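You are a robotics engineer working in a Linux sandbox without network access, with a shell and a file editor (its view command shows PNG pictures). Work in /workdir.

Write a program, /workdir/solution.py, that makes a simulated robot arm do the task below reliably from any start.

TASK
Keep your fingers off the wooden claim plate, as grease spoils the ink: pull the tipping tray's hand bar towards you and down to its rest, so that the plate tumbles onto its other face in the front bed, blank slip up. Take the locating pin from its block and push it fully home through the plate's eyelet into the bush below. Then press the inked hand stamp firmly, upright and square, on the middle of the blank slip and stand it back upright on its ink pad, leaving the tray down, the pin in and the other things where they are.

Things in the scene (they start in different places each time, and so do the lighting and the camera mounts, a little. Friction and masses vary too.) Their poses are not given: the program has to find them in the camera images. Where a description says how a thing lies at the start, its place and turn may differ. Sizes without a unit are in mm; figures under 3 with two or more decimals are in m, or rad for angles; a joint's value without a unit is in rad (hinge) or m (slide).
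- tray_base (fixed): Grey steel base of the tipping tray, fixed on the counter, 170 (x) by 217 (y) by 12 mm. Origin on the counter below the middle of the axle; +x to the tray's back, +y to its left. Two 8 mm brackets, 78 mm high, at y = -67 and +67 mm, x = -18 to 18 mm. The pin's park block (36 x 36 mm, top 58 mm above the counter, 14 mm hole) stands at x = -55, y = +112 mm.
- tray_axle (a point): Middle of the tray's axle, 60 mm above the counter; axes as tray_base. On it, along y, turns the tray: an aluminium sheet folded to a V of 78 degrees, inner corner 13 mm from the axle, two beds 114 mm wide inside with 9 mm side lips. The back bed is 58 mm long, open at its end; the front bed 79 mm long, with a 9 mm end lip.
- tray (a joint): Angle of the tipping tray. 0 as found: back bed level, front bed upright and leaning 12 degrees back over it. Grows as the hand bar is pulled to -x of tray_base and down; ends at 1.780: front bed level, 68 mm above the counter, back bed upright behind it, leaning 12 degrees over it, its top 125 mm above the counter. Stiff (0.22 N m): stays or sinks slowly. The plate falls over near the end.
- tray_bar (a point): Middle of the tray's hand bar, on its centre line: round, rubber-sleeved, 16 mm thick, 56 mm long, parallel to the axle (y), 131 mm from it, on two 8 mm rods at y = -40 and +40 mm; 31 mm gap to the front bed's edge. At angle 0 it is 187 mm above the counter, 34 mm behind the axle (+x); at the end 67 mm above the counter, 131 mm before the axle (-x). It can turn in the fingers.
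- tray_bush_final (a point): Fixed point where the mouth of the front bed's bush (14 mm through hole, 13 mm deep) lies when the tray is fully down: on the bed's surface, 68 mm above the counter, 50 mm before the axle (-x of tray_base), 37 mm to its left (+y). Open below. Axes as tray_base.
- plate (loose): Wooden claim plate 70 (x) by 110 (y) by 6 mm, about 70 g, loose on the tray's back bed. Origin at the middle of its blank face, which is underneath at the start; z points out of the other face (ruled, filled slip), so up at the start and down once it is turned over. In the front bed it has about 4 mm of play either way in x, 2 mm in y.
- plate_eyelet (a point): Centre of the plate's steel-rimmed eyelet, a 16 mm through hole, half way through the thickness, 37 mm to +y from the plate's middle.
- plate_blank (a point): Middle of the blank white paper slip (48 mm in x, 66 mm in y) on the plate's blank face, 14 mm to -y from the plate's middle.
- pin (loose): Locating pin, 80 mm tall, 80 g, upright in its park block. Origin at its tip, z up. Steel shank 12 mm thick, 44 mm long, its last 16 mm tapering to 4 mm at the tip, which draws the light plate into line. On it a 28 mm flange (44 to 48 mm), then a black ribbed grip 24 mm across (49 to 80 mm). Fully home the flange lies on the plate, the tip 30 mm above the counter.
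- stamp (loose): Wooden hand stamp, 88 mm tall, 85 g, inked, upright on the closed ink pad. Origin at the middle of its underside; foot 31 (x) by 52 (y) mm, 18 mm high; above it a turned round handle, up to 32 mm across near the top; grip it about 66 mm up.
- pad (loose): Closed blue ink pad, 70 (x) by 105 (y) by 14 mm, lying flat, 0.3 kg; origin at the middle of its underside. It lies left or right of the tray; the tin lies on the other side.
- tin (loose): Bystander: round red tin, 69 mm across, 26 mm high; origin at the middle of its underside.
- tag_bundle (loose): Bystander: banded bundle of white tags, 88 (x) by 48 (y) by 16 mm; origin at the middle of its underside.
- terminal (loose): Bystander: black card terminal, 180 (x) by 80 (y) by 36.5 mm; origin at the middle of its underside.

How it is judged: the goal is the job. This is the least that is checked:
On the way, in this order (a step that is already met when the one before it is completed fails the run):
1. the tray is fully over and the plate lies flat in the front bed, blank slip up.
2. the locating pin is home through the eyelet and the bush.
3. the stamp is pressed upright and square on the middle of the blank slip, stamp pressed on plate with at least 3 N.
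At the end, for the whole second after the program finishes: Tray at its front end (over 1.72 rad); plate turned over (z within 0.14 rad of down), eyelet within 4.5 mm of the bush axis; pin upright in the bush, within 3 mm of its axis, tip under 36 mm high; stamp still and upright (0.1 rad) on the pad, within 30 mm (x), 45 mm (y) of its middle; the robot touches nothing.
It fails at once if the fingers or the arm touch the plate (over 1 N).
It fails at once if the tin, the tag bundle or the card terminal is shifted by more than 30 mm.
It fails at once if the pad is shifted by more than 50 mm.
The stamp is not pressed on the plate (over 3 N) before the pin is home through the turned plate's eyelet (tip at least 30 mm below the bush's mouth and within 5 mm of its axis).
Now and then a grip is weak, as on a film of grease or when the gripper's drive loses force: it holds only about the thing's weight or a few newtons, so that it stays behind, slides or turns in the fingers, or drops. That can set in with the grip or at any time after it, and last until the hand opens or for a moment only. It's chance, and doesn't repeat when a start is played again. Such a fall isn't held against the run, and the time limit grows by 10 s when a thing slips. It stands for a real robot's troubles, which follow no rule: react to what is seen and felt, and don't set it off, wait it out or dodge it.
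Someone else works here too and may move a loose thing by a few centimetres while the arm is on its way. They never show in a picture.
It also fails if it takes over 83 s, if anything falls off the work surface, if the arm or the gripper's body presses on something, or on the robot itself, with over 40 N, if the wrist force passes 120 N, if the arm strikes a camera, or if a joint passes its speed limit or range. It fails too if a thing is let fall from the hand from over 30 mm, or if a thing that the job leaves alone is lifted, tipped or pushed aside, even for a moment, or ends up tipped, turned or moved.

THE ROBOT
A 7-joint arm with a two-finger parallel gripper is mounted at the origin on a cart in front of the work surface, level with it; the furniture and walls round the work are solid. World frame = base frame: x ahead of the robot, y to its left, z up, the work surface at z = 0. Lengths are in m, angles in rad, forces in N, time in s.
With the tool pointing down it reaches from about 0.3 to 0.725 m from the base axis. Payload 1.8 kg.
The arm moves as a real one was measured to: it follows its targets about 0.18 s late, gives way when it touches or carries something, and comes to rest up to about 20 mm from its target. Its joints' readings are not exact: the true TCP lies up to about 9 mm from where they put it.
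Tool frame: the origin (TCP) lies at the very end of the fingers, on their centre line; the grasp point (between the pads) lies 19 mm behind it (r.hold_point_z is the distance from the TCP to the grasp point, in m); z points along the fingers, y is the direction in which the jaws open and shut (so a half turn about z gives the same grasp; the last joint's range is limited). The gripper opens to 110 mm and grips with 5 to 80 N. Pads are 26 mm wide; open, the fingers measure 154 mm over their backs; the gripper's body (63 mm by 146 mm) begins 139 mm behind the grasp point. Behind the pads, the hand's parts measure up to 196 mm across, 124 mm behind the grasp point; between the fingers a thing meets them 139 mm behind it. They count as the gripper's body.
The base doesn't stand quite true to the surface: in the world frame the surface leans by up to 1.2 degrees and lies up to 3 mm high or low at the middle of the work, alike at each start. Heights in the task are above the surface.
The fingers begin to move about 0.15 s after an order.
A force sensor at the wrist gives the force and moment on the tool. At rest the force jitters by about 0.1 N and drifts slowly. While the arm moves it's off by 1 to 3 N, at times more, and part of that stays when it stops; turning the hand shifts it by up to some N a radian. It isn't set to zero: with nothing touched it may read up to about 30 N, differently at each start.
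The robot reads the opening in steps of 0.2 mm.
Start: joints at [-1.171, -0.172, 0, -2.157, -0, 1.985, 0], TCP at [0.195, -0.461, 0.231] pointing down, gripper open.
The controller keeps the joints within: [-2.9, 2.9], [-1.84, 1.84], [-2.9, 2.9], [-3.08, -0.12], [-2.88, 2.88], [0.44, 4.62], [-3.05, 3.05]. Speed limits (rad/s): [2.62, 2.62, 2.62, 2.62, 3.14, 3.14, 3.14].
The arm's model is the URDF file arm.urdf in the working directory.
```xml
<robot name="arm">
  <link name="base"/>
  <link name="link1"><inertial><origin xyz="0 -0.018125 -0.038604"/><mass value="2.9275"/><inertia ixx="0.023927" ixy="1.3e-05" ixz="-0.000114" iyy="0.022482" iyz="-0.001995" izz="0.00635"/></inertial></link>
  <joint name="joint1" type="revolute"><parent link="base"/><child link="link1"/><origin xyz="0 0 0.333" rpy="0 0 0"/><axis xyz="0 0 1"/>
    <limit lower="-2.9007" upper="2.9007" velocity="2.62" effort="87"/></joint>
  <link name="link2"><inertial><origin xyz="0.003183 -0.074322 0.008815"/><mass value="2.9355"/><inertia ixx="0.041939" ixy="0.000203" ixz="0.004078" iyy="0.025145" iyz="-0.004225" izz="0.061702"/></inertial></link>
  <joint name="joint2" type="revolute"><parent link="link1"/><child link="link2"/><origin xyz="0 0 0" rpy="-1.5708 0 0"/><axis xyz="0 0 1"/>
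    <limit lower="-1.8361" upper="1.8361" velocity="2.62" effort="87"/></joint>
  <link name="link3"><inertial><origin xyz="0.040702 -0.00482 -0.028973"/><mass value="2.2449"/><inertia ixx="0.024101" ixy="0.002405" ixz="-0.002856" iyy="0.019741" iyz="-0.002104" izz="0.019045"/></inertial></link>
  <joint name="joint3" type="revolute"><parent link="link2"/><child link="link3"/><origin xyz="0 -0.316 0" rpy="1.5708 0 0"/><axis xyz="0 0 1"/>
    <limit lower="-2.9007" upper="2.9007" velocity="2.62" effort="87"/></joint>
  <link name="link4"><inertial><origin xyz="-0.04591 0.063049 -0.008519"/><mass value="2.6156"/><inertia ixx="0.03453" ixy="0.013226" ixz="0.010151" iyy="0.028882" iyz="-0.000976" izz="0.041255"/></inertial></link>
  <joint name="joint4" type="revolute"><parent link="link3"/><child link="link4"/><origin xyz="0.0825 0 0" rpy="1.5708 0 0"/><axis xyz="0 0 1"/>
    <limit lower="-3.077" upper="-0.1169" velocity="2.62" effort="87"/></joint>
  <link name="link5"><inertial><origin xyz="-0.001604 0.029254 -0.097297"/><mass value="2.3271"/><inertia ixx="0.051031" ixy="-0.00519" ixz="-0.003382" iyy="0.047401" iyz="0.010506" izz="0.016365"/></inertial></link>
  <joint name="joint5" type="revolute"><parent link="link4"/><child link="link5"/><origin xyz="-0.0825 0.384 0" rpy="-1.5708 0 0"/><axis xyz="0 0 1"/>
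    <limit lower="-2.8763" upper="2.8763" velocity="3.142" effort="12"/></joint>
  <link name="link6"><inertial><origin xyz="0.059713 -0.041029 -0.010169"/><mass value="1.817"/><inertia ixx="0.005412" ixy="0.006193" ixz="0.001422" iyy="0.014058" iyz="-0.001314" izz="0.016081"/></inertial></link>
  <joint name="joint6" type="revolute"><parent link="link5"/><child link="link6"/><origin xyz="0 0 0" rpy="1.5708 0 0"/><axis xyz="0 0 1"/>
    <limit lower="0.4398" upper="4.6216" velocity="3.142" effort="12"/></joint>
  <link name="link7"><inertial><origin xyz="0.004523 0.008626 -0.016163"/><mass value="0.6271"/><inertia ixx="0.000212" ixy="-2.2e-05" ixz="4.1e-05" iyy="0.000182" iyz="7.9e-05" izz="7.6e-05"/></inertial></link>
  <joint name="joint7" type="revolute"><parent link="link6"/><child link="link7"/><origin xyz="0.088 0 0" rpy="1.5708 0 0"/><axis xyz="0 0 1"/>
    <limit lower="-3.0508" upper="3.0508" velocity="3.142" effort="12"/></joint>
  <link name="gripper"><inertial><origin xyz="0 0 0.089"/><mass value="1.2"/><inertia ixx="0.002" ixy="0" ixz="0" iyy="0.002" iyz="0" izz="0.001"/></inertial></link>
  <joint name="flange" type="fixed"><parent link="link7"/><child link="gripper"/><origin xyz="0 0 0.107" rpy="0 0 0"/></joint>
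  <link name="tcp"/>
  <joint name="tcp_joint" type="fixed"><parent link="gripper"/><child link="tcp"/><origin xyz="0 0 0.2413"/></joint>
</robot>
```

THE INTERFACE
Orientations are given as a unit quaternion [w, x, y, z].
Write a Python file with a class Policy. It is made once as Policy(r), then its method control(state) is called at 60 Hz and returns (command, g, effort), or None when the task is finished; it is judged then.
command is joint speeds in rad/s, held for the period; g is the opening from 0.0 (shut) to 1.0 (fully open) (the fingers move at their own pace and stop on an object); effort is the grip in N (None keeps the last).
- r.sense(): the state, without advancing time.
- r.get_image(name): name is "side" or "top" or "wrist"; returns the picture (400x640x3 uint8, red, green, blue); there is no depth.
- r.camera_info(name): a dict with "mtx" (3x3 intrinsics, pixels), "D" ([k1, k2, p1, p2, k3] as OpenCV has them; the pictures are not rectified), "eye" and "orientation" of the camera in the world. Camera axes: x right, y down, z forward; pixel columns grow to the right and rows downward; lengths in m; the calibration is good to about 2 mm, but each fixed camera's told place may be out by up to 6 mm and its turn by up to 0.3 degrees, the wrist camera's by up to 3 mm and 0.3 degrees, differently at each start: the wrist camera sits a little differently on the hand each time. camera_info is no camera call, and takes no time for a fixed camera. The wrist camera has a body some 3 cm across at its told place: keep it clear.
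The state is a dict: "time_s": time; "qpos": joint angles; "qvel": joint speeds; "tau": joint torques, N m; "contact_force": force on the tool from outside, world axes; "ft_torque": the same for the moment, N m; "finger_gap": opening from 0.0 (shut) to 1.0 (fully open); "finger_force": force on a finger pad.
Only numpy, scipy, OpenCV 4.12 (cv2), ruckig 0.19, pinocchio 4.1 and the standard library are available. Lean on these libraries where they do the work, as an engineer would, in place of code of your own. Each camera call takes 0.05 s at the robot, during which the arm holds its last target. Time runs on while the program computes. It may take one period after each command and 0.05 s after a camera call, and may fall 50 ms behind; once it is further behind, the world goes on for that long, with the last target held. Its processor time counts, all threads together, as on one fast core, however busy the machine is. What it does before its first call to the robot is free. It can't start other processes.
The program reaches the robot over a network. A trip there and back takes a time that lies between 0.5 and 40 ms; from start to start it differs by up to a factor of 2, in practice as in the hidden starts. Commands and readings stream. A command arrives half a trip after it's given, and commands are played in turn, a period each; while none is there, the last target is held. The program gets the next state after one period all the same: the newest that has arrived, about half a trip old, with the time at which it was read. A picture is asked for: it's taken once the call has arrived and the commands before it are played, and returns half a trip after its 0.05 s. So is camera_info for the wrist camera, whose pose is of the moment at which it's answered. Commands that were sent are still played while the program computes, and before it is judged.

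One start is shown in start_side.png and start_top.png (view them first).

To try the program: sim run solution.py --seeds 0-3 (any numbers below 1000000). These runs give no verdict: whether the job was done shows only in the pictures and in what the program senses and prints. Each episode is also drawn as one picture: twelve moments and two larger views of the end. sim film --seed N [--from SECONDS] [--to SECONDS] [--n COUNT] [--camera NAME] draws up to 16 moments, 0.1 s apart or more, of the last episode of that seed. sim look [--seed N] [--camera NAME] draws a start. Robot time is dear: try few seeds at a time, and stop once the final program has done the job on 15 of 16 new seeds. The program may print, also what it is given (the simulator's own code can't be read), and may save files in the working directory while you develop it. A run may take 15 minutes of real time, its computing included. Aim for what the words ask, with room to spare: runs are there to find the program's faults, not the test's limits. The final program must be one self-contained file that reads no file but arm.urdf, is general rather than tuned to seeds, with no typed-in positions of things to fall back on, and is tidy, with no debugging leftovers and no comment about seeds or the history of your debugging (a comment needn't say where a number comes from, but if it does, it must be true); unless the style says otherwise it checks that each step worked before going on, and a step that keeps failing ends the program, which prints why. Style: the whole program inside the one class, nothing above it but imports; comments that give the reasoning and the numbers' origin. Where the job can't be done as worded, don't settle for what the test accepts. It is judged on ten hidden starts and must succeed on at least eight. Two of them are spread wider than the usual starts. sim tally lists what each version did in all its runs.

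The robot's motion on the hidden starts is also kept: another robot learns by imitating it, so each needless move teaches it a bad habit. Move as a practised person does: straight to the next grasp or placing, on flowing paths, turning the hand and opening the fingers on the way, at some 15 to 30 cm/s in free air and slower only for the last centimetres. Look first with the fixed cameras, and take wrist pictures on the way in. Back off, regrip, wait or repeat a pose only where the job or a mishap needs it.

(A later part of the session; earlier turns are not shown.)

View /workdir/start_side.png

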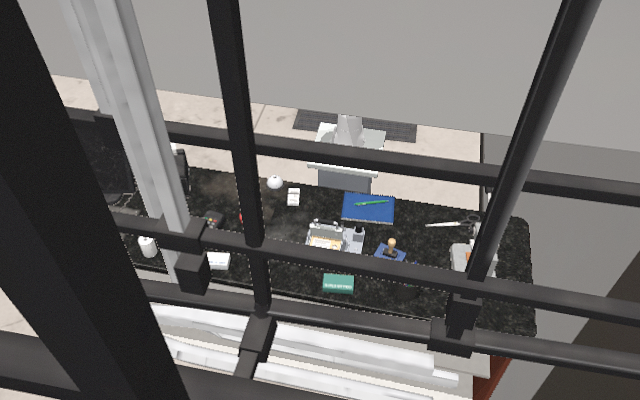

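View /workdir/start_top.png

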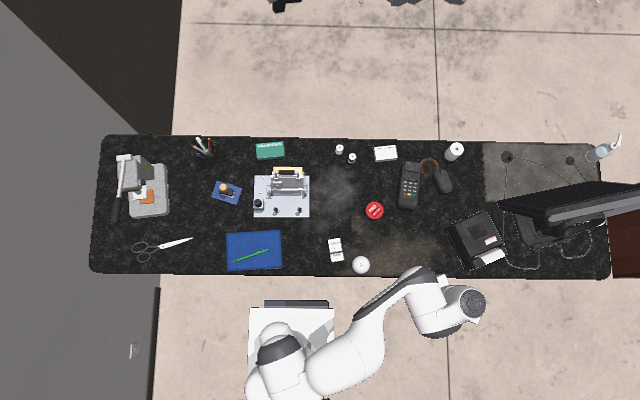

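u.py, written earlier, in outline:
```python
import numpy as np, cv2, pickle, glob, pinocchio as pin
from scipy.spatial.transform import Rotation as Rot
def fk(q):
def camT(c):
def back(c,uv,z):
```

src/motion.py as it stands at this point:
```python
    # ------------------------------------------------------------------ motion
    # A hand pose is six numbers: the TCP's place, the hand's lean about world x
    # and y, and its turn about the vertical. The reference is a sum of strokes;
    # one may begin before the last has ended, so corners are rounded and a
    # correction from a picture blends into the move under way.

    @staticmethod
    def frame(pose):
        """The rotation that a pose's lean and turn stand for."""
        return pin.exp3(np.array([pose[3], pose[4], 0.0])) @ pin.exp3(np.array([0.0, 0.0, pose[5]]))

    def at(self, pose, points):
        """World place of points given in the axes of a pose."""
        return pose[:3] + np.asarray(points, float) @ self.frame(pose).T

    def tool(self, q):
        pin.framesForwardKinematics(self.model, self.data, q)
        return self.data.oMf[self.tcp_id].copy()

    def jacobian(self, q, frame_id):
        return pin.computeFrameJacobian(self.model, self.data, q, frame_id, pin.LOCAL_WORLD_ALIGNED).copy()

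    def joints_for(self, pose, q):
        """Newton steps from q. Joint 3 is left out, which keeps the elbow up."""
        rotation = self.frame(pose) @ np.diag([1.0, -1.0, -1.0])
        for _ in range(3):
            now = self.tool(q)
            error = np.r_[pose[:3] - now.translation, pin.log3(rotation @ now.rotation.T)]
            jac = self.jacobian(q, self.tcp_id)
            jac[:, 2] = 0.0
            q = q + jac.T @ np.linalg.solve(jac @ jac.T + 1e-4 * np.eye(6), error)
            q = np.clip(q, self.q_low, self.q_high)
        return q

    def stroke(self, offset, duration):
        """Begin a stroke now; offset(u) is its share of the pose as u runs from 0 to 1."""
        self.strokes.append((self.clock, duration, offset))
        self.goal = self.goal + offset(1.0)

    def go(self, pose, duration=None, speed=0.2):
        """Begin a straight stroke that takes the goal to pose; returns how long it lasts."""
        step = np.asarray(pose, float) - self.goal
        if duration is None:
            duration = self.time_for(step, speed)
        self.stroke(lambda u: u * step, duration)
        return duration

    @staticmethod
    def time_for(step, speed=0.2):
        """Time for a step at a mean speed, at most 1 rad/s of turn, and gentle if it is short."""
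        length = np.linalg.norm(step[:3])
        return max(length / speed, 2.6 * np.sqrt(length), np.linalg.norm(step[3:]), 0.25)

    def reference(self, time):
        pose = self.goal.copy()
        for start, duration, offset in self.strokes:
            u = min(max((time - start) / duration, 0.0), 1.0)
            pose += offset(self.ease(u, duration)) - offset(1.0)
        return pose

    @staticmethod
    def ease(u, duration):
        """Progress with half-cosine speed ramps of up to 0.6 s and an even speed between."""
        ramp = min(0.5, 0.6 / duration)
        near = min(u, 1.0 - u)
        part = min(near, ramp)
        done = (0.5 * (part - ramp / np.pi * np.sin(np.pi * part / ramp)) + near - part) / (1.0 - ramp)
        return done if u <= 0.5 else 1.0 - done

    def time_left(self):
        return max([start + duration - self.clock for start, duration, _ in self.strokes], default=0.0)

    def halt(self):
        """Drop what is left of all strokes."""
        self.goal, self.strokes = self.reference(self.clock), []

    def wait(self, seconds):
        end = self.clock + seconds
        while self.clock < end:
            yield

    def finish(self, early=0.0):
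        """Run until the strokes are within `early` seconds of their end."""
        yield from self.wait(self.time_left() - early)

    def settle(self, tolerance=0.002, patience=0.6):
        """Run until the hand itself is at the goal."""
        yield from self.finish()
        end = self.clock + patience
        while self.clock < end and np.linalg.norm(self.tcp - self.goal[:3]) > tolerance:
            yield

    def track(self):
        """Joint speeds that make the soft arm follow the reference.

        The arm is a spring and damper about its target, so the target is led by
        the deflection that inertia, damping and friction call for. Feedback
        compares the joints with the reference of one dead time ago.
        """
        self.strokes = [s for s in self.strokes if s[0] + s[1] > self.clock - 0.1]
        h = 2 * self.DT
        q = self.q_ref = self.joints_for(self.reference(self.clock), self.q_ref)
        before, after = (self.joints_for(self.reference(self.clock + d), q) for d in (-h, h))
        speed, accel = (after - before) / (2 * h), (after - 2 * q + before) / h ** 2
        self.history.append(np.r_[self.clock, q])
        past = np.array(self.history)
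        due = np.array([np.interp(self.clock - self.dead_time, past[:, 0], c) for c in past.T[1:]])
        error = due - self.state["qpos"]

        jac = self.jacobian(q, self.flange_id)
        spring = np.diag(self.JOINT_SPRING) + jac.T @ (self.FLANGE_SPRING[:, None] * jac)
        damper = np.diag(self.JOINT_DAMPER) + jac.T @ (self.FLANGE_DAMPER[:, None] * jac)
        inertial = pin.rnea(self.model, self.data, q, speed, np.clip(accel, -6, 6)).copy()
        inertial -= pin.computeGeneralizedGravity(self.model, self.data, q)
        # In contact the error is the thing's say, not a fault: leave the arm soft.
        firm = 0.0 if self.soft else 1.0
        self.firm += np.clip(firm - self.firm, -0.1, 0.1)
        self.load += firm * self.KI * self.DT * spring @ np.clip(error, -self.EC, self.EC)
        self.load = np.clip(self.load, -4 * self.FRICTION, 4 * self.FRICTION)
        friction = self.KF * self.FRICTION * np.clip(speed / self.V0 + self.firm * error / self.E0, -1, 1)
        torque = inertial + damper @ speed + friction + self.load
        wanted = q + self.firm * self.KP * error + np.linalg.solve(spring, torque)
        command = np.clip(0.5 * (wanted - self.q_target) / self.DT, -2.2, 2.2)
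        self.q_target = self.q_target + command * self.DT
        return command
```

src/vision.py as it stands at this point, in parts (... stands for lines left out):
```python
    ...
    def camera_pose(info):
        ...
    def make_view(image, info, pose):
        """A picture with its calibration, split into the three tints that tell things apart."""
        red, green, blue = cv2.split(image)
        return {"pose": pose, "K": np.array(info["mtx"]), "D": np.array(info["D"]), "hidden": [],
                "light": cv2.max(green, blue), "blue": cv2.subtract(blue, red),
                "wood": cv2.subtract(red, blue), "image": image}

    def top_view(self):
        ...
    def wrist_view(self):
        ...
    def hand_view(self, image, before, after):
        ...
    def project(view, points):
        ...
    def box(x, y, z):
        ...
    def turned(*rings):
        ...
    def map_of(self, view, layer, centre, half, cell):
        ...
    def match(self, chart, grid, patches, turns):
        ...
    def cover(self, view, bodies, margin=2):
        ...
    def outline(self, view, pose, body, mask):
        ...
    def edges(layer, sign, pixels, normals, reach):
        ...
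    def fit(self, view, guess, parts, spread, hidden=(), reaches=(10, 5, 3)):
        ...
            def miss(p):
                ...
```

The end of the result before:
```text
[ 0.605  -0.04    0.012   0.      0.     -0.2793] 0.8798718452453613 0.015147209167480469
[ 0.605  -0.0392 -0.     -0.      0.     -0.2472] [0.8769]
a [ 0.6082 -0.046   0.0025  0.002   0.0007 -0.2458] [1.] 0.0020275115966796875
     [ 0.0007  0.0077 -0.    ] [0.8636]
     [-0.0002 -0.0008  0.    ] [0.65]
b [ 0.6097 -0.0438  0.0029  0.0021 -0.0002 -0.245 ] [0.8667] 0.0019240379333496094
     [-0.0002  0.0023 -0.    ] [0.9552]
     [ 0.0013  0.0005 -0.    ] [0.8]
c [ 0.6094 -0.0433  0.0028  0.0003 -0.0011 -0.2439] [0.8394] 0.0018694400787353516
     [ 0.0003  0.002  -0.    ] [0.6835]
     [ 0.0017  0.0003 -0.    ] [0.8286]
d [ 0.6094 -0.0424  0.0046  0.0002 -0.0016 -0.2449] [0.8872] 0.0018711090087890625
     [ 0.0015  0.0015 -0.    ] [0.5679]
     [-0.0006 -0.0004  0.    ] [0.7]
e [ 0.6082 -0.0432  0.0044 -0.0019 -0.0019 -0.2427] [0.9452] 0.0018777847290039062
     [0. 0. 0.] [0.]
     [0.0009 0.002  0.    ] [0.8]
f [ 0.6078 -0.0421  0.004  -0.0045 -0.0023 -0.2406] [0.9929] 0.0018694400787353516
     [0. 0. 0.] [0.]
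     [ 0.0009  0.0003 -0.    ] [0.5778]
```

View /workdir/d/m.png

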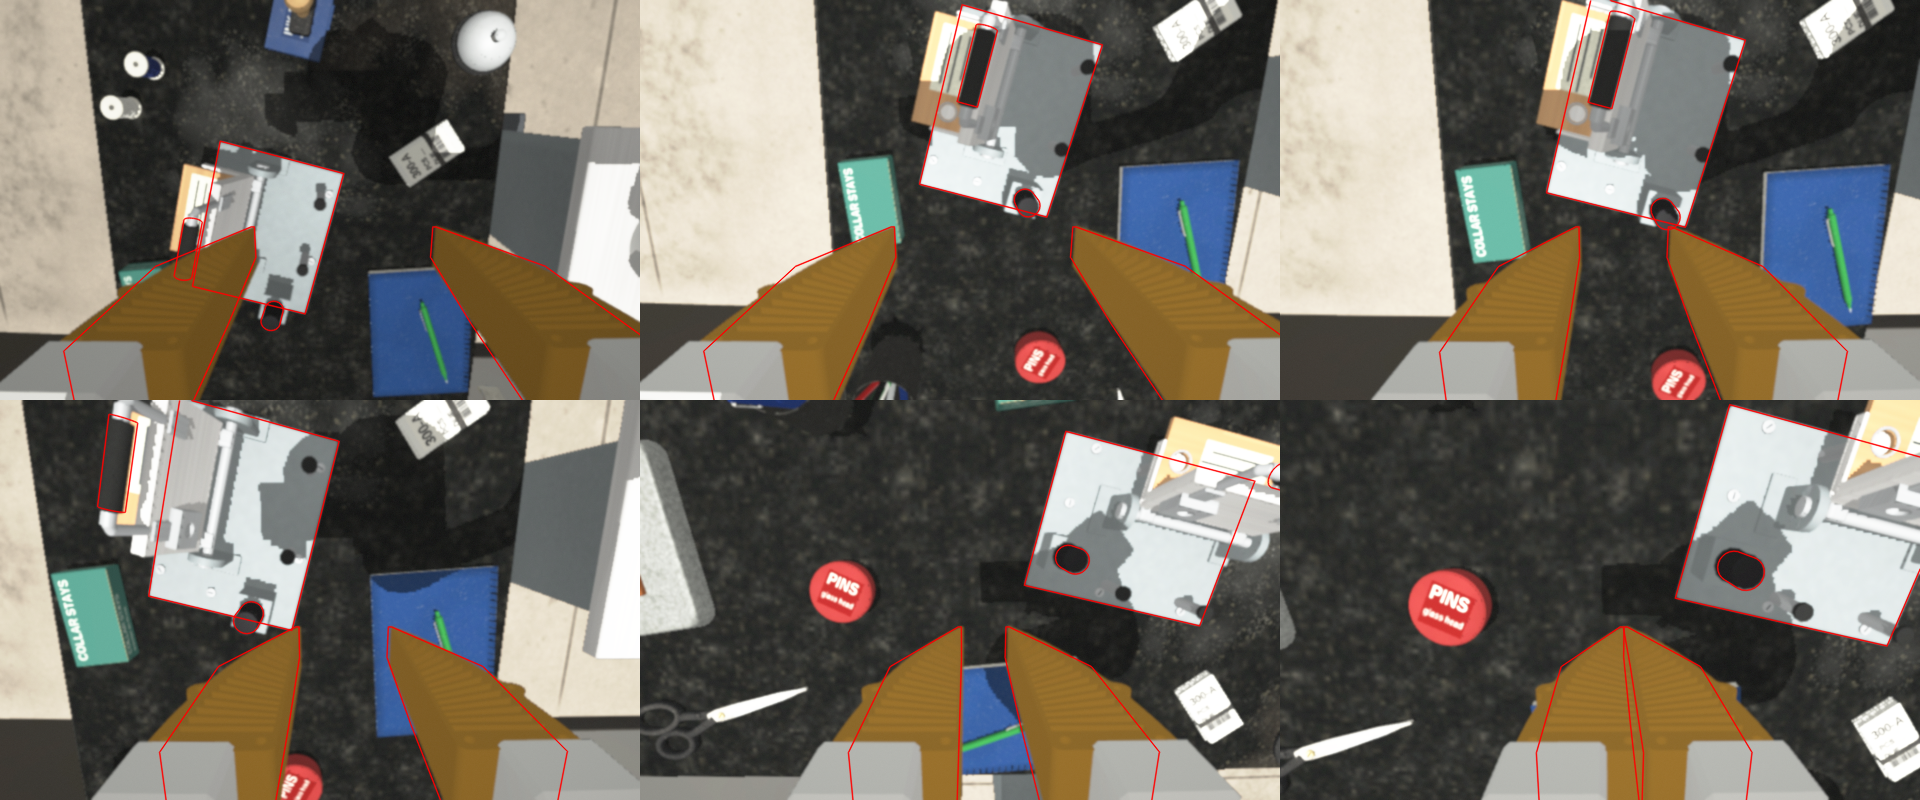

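```bash
cd /workdir; sed -i 's/self.KI \*/1.3 */; s/-self.EC, self.EC/-0.01, 0.01/; s/self.KF/0.9/; s/self.V0/0.015/; s/self.E0/0.008/; s/self.KP/0.6/' src/motion.py
cat > src/head.py <<'E'
from collections import deque
from itertools import product

import cv2
import numpy as np
import pinocchio as pin
from scipy.interpolate import CubicHermiteSpline


class Policy:
    DT = 1 / 60
    SPAN = 0.110
    SHUTTER = 0.05
    JOINT_SPRING = np.array([40.0, 30, 50, 25, 35, 25, 10])
    JOINT_DAMPER = np.array([4.0, 6, 5, 5, 3, 2, 1])
    FLANGE_SPRING = np.array([400.0, 400, 400, 15, 15, 15])
    FLANGE_DAMPER = np.array([37.0, 37, 37, 2, 2, 2])
    FRICTION = np.array([0.37, 1.0, 0.45, 0.77, 0.7, 0.73, 0.32])

    def __init__(self, r):
        cv2.setNumThreads(1)
        self.r = r
        self.model = pin.buildModelFromUrdf("arm.urdf")
        self.data = self.model.createData()
        self.tcp_id, self.flange_id = self.model.getFrameId("tcp"), self.model.getFrameId("gripper")
        self.q_low, self.q_high = self.model.lowerPositionLimit + 0.1, self.model.upperPositionLimit - 0.1
        self.FINGER = np.vstack([self.box((-.01,.01),(0,.002),(0,)),self.box((-.014,.014),(0,.03),(-.065,-.13))])
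        self.top_info, self.wrist_info = r.camera_info("top"), r.camera_info("wrist")
        self.state = r.sense()
        tool = self.tool(self.state["qpos"])
        self.mount = tool.inverse() * self.camera_pose(self.wrist_info)
        self.q_ref, self.q_target = self.state["qpos"].copy(), self.state["qpos"].copy()
        self.goal = np.r_[tool.translation, 0, 0, np.arctan2(tool.rotation[1, 0], tool.rotation[0, 0])]
        self.strokes, self.history = [], deque(maxlen=20)
        self.clock, self.dead_time = 0.0, 0.12
        self.soft, self.firm, self.load = False, 1.0, np.zeros(7)
        self.opening, self.effort = self.SPAN, 30.0
        self.forces = deque(maxlen=30)
        self.script = self.job()

    def control(self, state):
        passed = state["time_s"] - self.state["time_s"]
        self.clock += self.DT if passed < 2.2 * self.DT else min(passed, 0.12)
        self.state = state
        self.tcp = self.tool(state["qpos"]).translation
        self.forces.append(state["contact_force"])
        try:
            next(self.script)
        except StopIteration:
            return None
        return self.track(), self.opening / self.SPAN, self.effort

E
cat > src/task.py <<'E'
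    def hand(self, p, turn=0):
        return np.r_[self.at(self.tray, p), 0, 0, self.tray[5] + turn]
    def bar(self, a):
        return np.array([.034*np.cos(a)-.127*np.sin(a),0,.06+.034*np.sin(a)+.127*np.cos(a)])
    def see(s, a, pinat):
        v=s.wrist_view()
        hid=[s.at(s.tray,s.box((-.01,.085) if a==0 else (-.095,.015),(-.06,.06),(.06,.075))),s.at(s.tray,s.box((-.073,-.037),(.094,.13),(.012,.058)))]
        BAR=s.turned((-.028,.008),(.028,.008))[:,[0,2,1]]+s.bar(a)
        s.tray,sh=s.fit(v,s.tray,[(s.B,'light',1),(BAR,'light',-1)],[.005,.005,.004,.005,.005,.02],hid);print(s.clock,s.tray.round(4),sh)
    def job(s):
        v=s.top_view()
        ch,g=s.map_of(v,v['light'],[.57,0,.012],[.25,.5],.005)
        s.B=B=s.box((-.1,.07),(-.081,.136),(.012,))
        pose,sc=s.match(np.clip((ch-70)/60,0,1),g,[(s.box((-.12,.07),(-.1,.157),(0,)),-1),(B,1)],np.radians(np.arange(-44,45,4)))
        pose[2]=0
        s.tray,sh=s.fit(v,pose,[(B,'light',1)],[.01,.01,1e-4,1e-4,1e-4,.1],reaches=(3,2))
        ch,g=s.map_of(v,v['blue'],[.57,0,.014],[.25,.55],.005)
        pad,sc=s.match(np.clip((ch-20)/30,0,1),g,[(s.box((-.05,.05),(-.068,.068),(0,)),-1),(s.box((-.035,.035),(-.052,.052),(0,)),1)],np.radians(np.arange(-90,90,6)))
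        print(s.tray,pad,sc)
        h=-np.pi/2
        s.opening=.07
        s.go(s.hand(s.bar(0)+[0,0,.05],h),speed=.24)
        yield from s.finish(.7);s.see(0,0)
        yield from s.finish(.25);s.see(0,0)
        s.go(s.hand(s.bar(0)+[0,0,-.016],h))
        yield from s.finish(.4);s.see(0,0)
        s.go(s.hand(s.bar(0)+[0,0,-.016],h),.4)
        yield from s.settle()
        s.opening=0
        yield from s.wait(.6);s.see(0,0)
        s.soft=True
        R=s.frame(s.tray)
        s.stroke(lambda u:np.r_[R@(s.bar(1.85*u)-s.bar(0)),0,0,0],2.3)
        yield from s.finish(-.5);s.see(1.78,0)
        s.opening=.03;s.go(np.r_[s.tcp,s.goal[3:]],.3)
        yield from s.wait(.35);s.soft=False
        s.go(s.goal+[0,0,.085,0,0,0])
        yield from s.finish(.3);s.see(1.78,0)
        s.go(s.hand([-.055,.112,.135]));s.opening=.06
        yield from s.finish(.9);s.see(1.78,0)
        yield from s.finish(.3);s.see(1.78,0)
        s.go(s.hand([-.055,.112,.069]))
        yield from s.finish(.4);s.see(1.78,0)
        s.go(s.hand([-.055,.112,.069]),.4)
        yield from s.settle()
        s.opening=0
        yield from s.wait(.6);s.see(1.78,0)
        s.go(s.goal+[0,0,.072,0,0,0])
        yield from s.finish(.15)
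        s.go(s.hand([-.05,.037,.141]))
        yield from s.finish(.2);s.see(1.78,0)
        s.go(s.hand([-.05,.037,.135]))
        yield from s.settle();s.see(1.78,0)
        s.soft=True
        s.go(s.hand([-.05,.037,.078]),1.3)
        yield from s.finish(-.5);s.see(1.78,0)
        s.opening=.05;s.go(np.r_[s.tcp,s.goal[3:]],.2)
        yield from s.wait(.35);s.soft=False
        s.go(s.goal+[0,0,.085,0,0,0])
        yield from s.finish(.3);s.see(1.78,0)
        s.go(pad+[0,0,.15,0,0,0]);s.opening=.08
        for t in (1,.6,.2):
            yield from s.finish(t);s.wrist_view()
        s.go(pad+[0,0,.10,0,0,0])
        yield from s.finish(-.3);s.wrist_view()
E
cat > src/log.py <<'E'


import pickle, time, traceback
_P = Policy
class Policy(_P):
    def __init__(s, r):
        s.L=[];s.P=[];s.FITS=[]
        super().__init__(r)
    def hand_view(s,im,a,b):
        v=super().hand_view(im,a,b);v['n']=len(s.P);s.P.append(dict(im=im,s0=a,s1=b,t=a['time_s'],lines=[],tray=getattr(s,'tray',None),pose=v['pose'].homogeneous));return v
    def top_view(s):
        v=super().top_view();v['n']=len(s.P);s.P.append(dict(im=v['image'],t=s.state['time_s'],lines=[]));return v
    def fit(s,v,guess,parts,*a,**k):
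        p,sh=super().fit(v,guess,parts,*a,**k)
        s.P[v['n']]['lines']+=[s.project(v,s.at(p,b[0])) for b in parts]
        s.FITS.append((v['n'],traceback.extract_stack(limit=2)[0].name,guess.copy(),p.copy(),sh));return p,sh
    def save(s):
        pickle.dump(dict(L=s.L,P=s.P,F=s.FITS,top=s.top_info,wrist=s.wrist_info,mount=s.mount.homogeneous),open('d/run_%.6f.pkl'%s.top_info['eye'][0],'wb'))
    def control(s,st):
        if not s.L:print('LOG d/run_%.6f.pkl'%s.top_info['eye'][0])
        try:o=super().control(st)
        except Exception:
            print(traceback.format_exc());o=None
        s.L.append(dict(st,qt=s.q_target.copy(),ref=s.reference(s.clock-s.dead_time),tcp=s.tcp.copy(),op=s.opening,clock=s.clock,load=s.load.copy(),soft=s.soft))
        if o is None:s.save()
        return o
E
cat > go.sh <<'E'
cd /workdir; (cat src/head.py src/task.py; echo; cat src/vision.py; echo; cat src/motion.py) > solution.py; cat solution.py src/log.py $2 > dev.py
sim run dev.py --seeds $1 | tee d/out.txt | grep -v -e LOG -e printed:
awk '/^seed [0-9]+:/{s=$2;sub(":","",s)} /LOG/{system("mv "$2" d/s"s".pkl")}' d/out.txt
E
cat > show.py <<'E'
from u import *
import sys
R=pickle.load(open('d/s%s.pkl'%sys.argv[1],'rb'));L,P=R['L'],R['P']
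t0,t1=(float(sys.argv[2]),float(sys.argv[3])) if len(sys.argv)>3 else (0,999)
L=[l for l in L if t0<=l['time_s']<=t1]
A=lambda k:np.array([l[k] for l in L])
t=A('time_s')
sp=[np.linalg.norm((pin.computeFrameJacobian(M,D,l['qpos'],F,pin.LOCAL_WORLD_ALIGNED)@l['qvel'])[:3]) for l in L]
plot(t,[('z',np.c_[A('tcp')[:,2],A('ref')[:,2]]),('err',(A('tcp')-A('ref')[:,:3])*1e3),('speed',sp),('tilt',[fk(q)[:2,2] for q in A('qpos')]),('F',A('contact_force')-R['L'][0]['contact_force']),('gap',np.c_[A('finger_gap')*110,A('op')*1e3]),('ff',A('finger_force'))],H=130,W=1500)
I=[]
for n,p in enumerate(P):
    if not t0<=p['t']<=t1:continue
    im=p['im'][...,::-1].copy()
    for b in p['lines']:cv2.polylines(im,[cv2.convexHull(np.int32(b*16))],True,(0,0,255),1,cv2.LINE_AA,4)
    im=im[:330,140:540].copy();cv2.putText(im,'%d t=%.1f'%(n,p['t']),(5,20),0,.6,(0,255,0),2);I.append(im)
while len(I)%5:I.append(I[0]*0)
cv2.imwrite('d/m.png',np.vstack([np.hstack(I[i:i+5]) for i in range(0,len(I),5)]))
for n,name,g,p,sh in R['F']:
    if t0<=P[n]['t']<=t1:print(n,'%.1f'%P[n]['t'],name,p,sh.round(2))
E
bash go.sh 0 | head -5; python3 show.py 0
```

View /workdir/d/m.png

View /workdir/d/p.png

```text
seed 0: ran (17.22 s, 0.05 s of it while the program computed)
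  peaks (forces smoothed over 0.04 s; joint_speed as a share of its limit): {'wrist_N': 12.1, 'joint_speed': 0.74}
    [ 6.05506677e-01 -3.79554067e-02 -6.98591294e-08 -5.29715407e-09
      1.99902269e-08 -2.41608991e-01] [0.77       0.1        0.014      0.         0.         0.10471976] 0.6359446048736572
    1.8500333333333319 [ 6.074e-01 -4.440e-02  1.200e-03  5.000e-04  0.000e+00 -2.435e-01] [0.97413793 0.        ]
0 0.0 job [ 0.6055 -0.038  -0.     -0.      0.     -0.2416] [0.88]
1 1.8 see [ 0.6074 -0.0444  0.0012  0.0005  0.     -0.2435] [0.97 0.  ]
2 2.3 see [ 0.609  -0.0445  0.0029 -0.0015 -0.0009 -0.2426] [0.96 0.79]
3 2.5 see [ 0.6093 -0.044   0.0027 -0.0027 -0.0015 -0.2435] [0.95 0.93]
4 3.6 see [ 0.6091 -0.0432  0.0029 -0.0042 -0.0026 -0.2432] [0.83 0.4 ]
5 6.5 see [ 0.6076 -0.0385  0.0045 -0.0019 -0.0018 -0.2407] [0.84 0.15]
6 7.3 see [ 0.6079 -0.0393  0.0046 -0.001  -0.0009 -0.2402] [0.83 0.07]
7 8.0 see [ 0.6076 -0.0404  0.0045 -0.0014 -0.0006 -0.2432] [0.9  0.08]
8 8.6 see [ 0.6071 -0.0419  0.0028 -0.0011 -0.0006 -0.2424] [0.97 0.3 ]
9 8.8 see [ 0.607  -0.0423  0.0026 -0.0003 -0.0004 -0.2414] [0.93 0.  ]
10 9.9 see [ 0.6067 -0.0415  0.0024  0.0003  0.0001 -0.2409] [0.89 0.21]
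11 11.0 see [ 0.6069 -0.0428  0.0024  0.0007  0.0003 -0.2413] [0.95 0.  ]
12 11.3 see [ 0.6066 -0.0432  0.0024  0.0012  0.0002 -0.2408] [0.96 0.29]
13 13.1 see [ 0.6063 -0.0425  0.0021  0.0028  0.0006 -0.2395] [0.95 0.26]
14 13.9 see [ 0.6064 -0.043   0.0023  0.0032  0.0006 -0.2401] [0.96 0.14]
```

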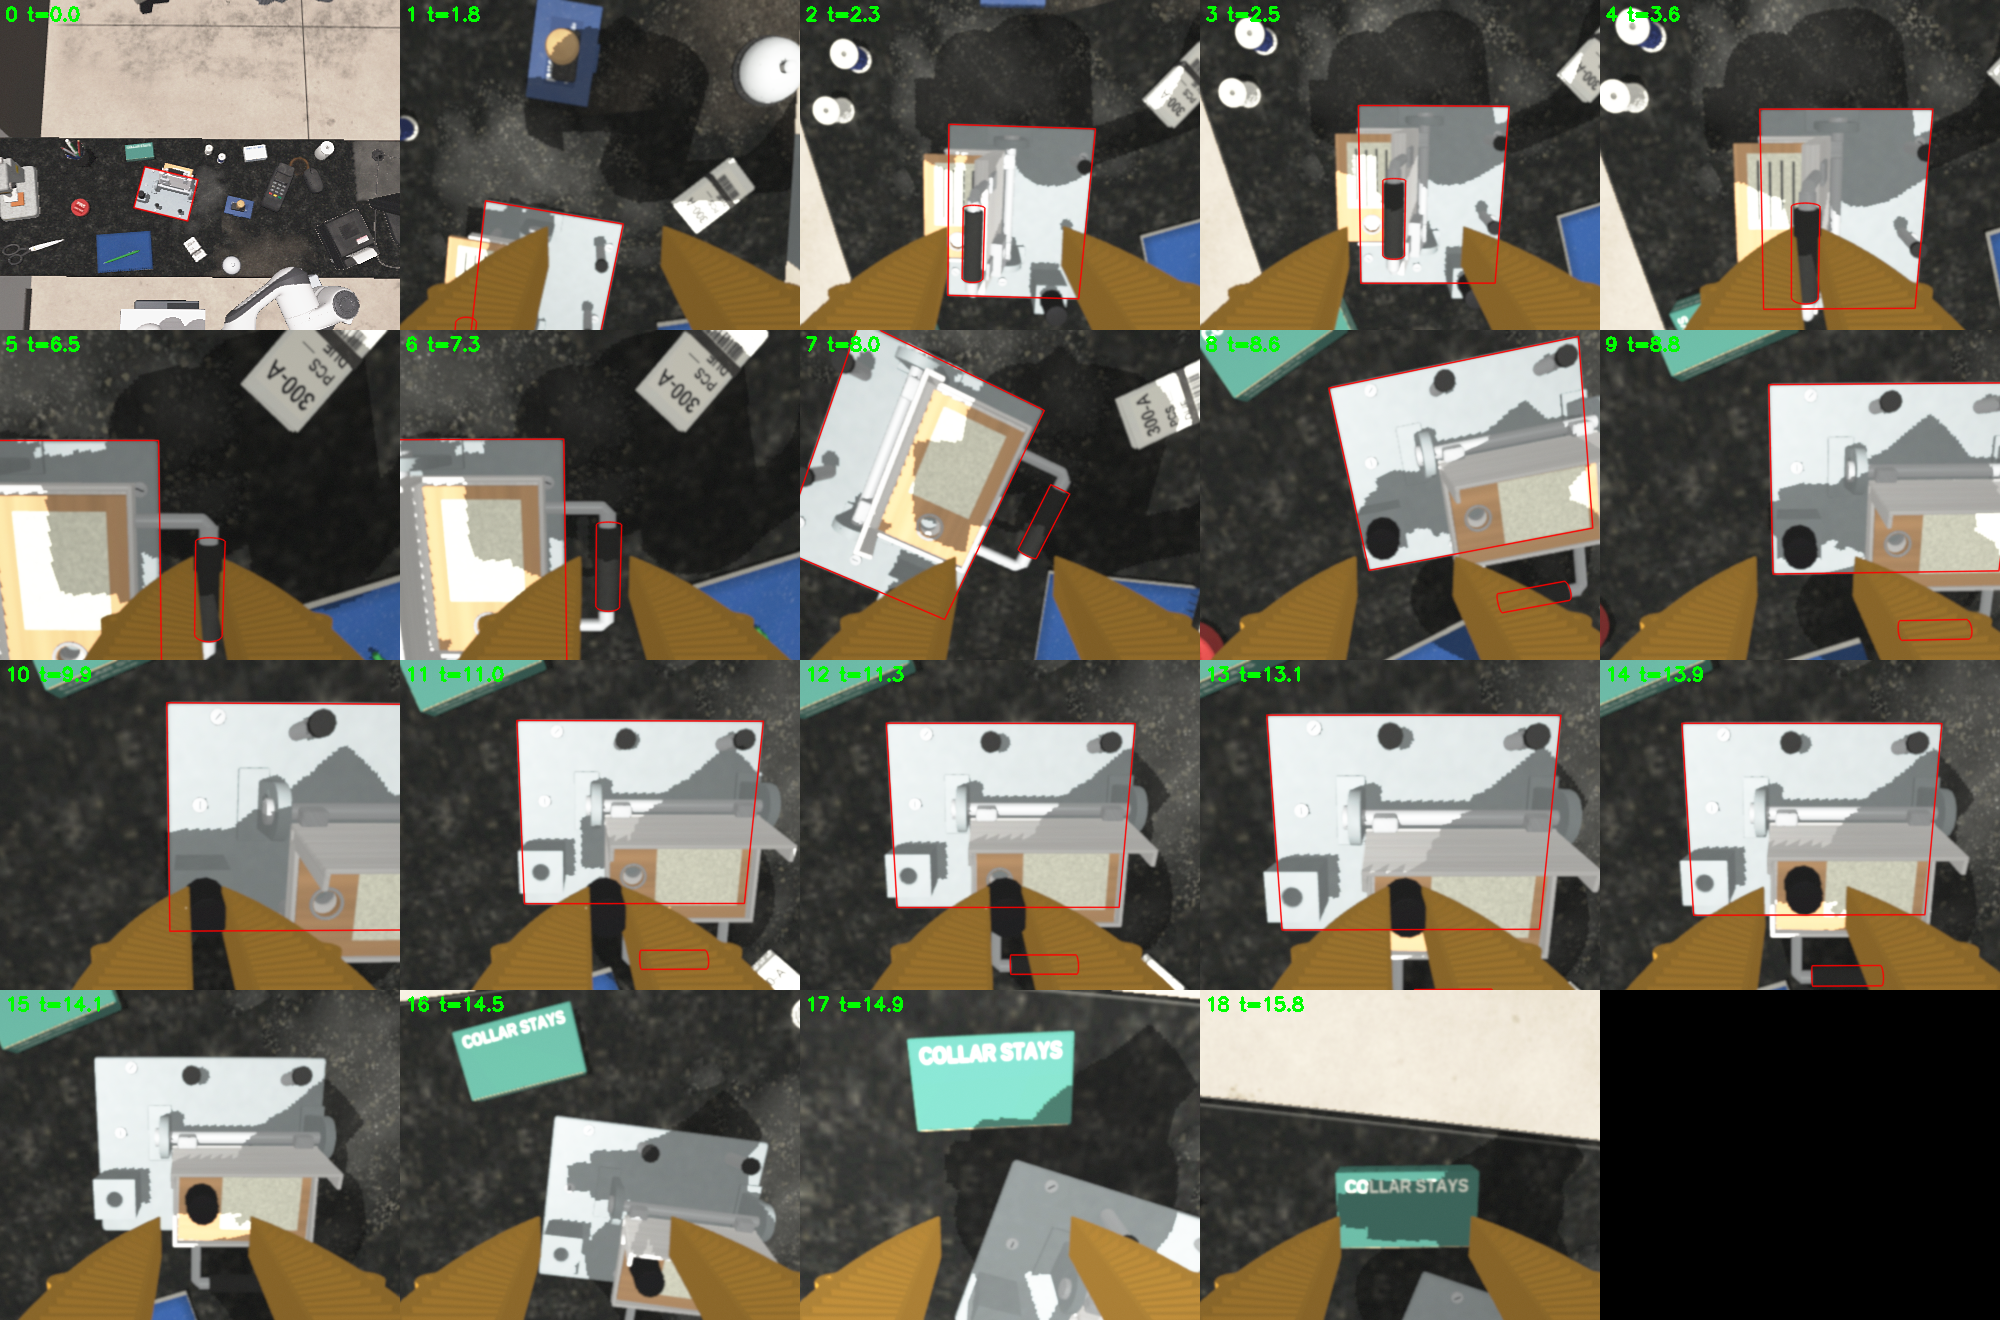

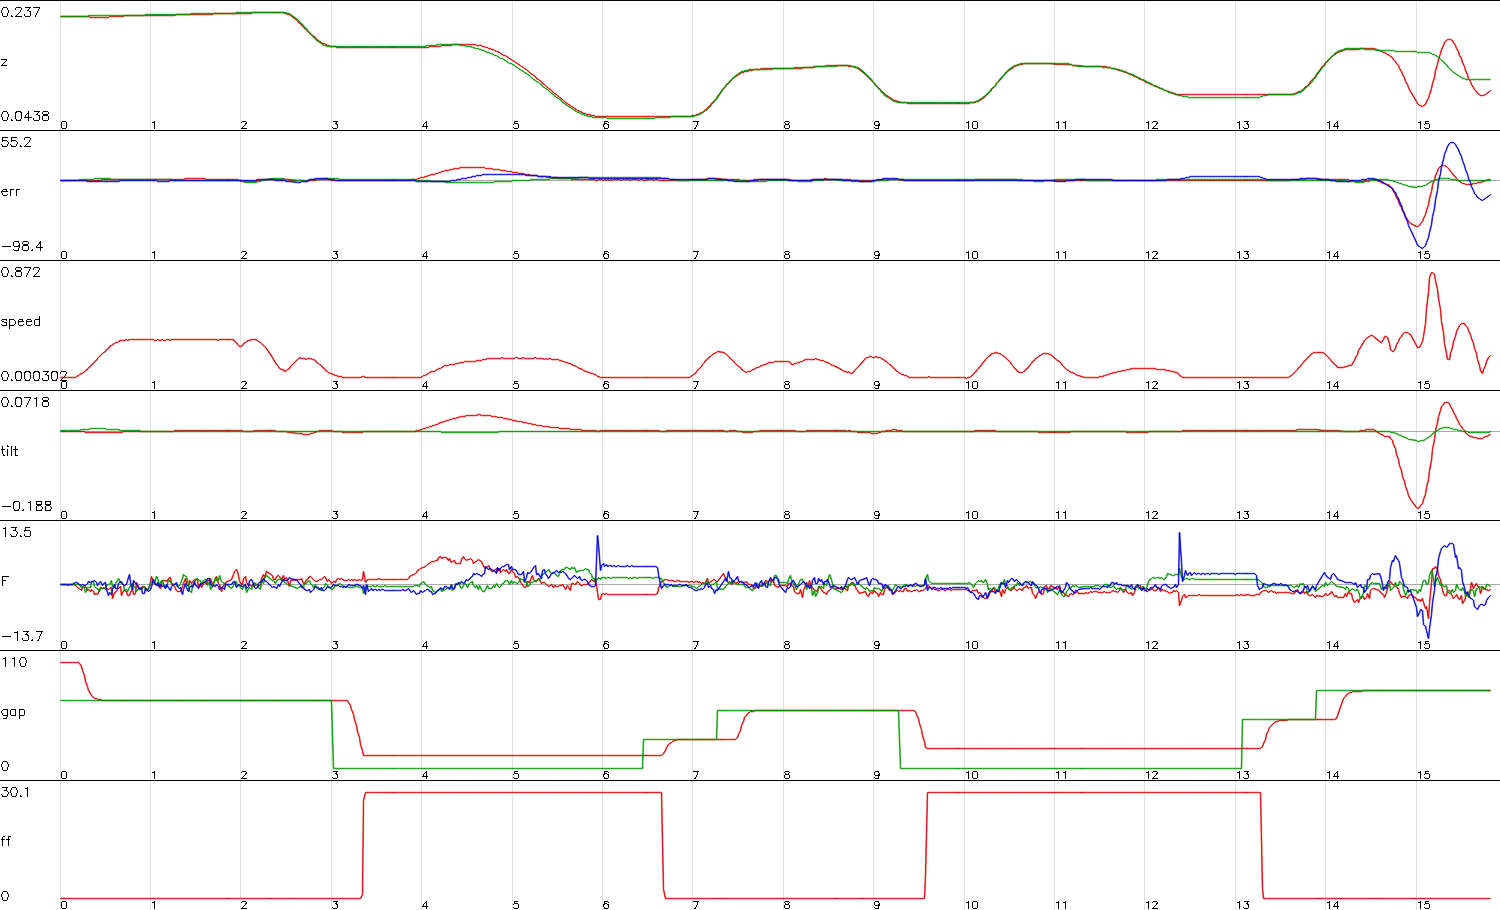

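```bash
cd /workdir; python3 - <<'E'
import re
v=open('src/vision.py').read();v=v.replace('"blue": cv2.subtract(blue, red)','"blue": cv2.subtract(blue, green)');open('src/vision.py','w').write(v)
m=open('src/motion.py').read()
m=m.replace('''command = np.clip(0.5 * (wanted - self.q_target) / self.DT, -2.2, 2.2)
''','''command = 0.5 * (wanted - self.q_target) / self.DT
        command /= max(1.0, np.abs(command).max() / 2.3)
''');open('src/motion.py','w').write(m)
t=open('src/task.py').read();open('src/task_draft.py','w').write(t)
t=t[:t.index('        h=-np.pi/2')]+'''        s.opening=.08
        s.go(pad+[-.01,0,.12,0,.5,0])
        yield from s.finish(-.3);s.wrist_view()
        s.go(pad+[0,0,.13,0,0,0],1.2)
        yield from s.finish(-.2);s.wrist_view()
        s.go(pad+[-.1,0,.11,0,0,0],1.)
        yield from s.finish(-.2);s.wrist_view()
'''
t=t.replace("pad+[-.01,0,.12,0,.5,0]","pad+[-.09,0,.10,0,-.6,0]")
open('src/task.py','w').write(t)
E
cp d/s0.pkl d/sA.pkl; bash go.sh 0; cp d/s0.pkl d/sB.pkl; python3 -c "
from u import *
P=pickle.load(open('d/s0.pkl','rb'))['P'];Q=pickle.load(open('d/sA.pkl','rb'))['P']
z=lambda p,x,y:cv2.resize(p['im'][y:y+280,x:x+200,::-1],None,fx=3,fy=3,interpolation=cv2.INTER_CUBIC)
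cv2.imwrite('d/m.png',np.vstack([np.hstack([z(p,245,0) for p in P[1:]]),np.hstack([z(Q[7],180,40),z(Q[13],290,60),z(Q[14],290,60)])]))"
```

View /workdir/d/m.png

```text
seed 0: ran (7.24 s)
  peaks (forces smoothed over 0.04 s; joint_speed as a share of its limit): {'wrist_N': 12.97, 'joint_speed': 0.72}
    [ 6.05506677e-01 -3.79554067e-02 -6.98591294e-08 -5.29715407e-09
      1.99902269e-08 -2.41608991e-01] [0.41       0.105      0.014      0.         0.         0.10471976] 0.5887401103973389
seed 0 drawn, picture: /workdir/pics/film_4_0.png
1 run
```

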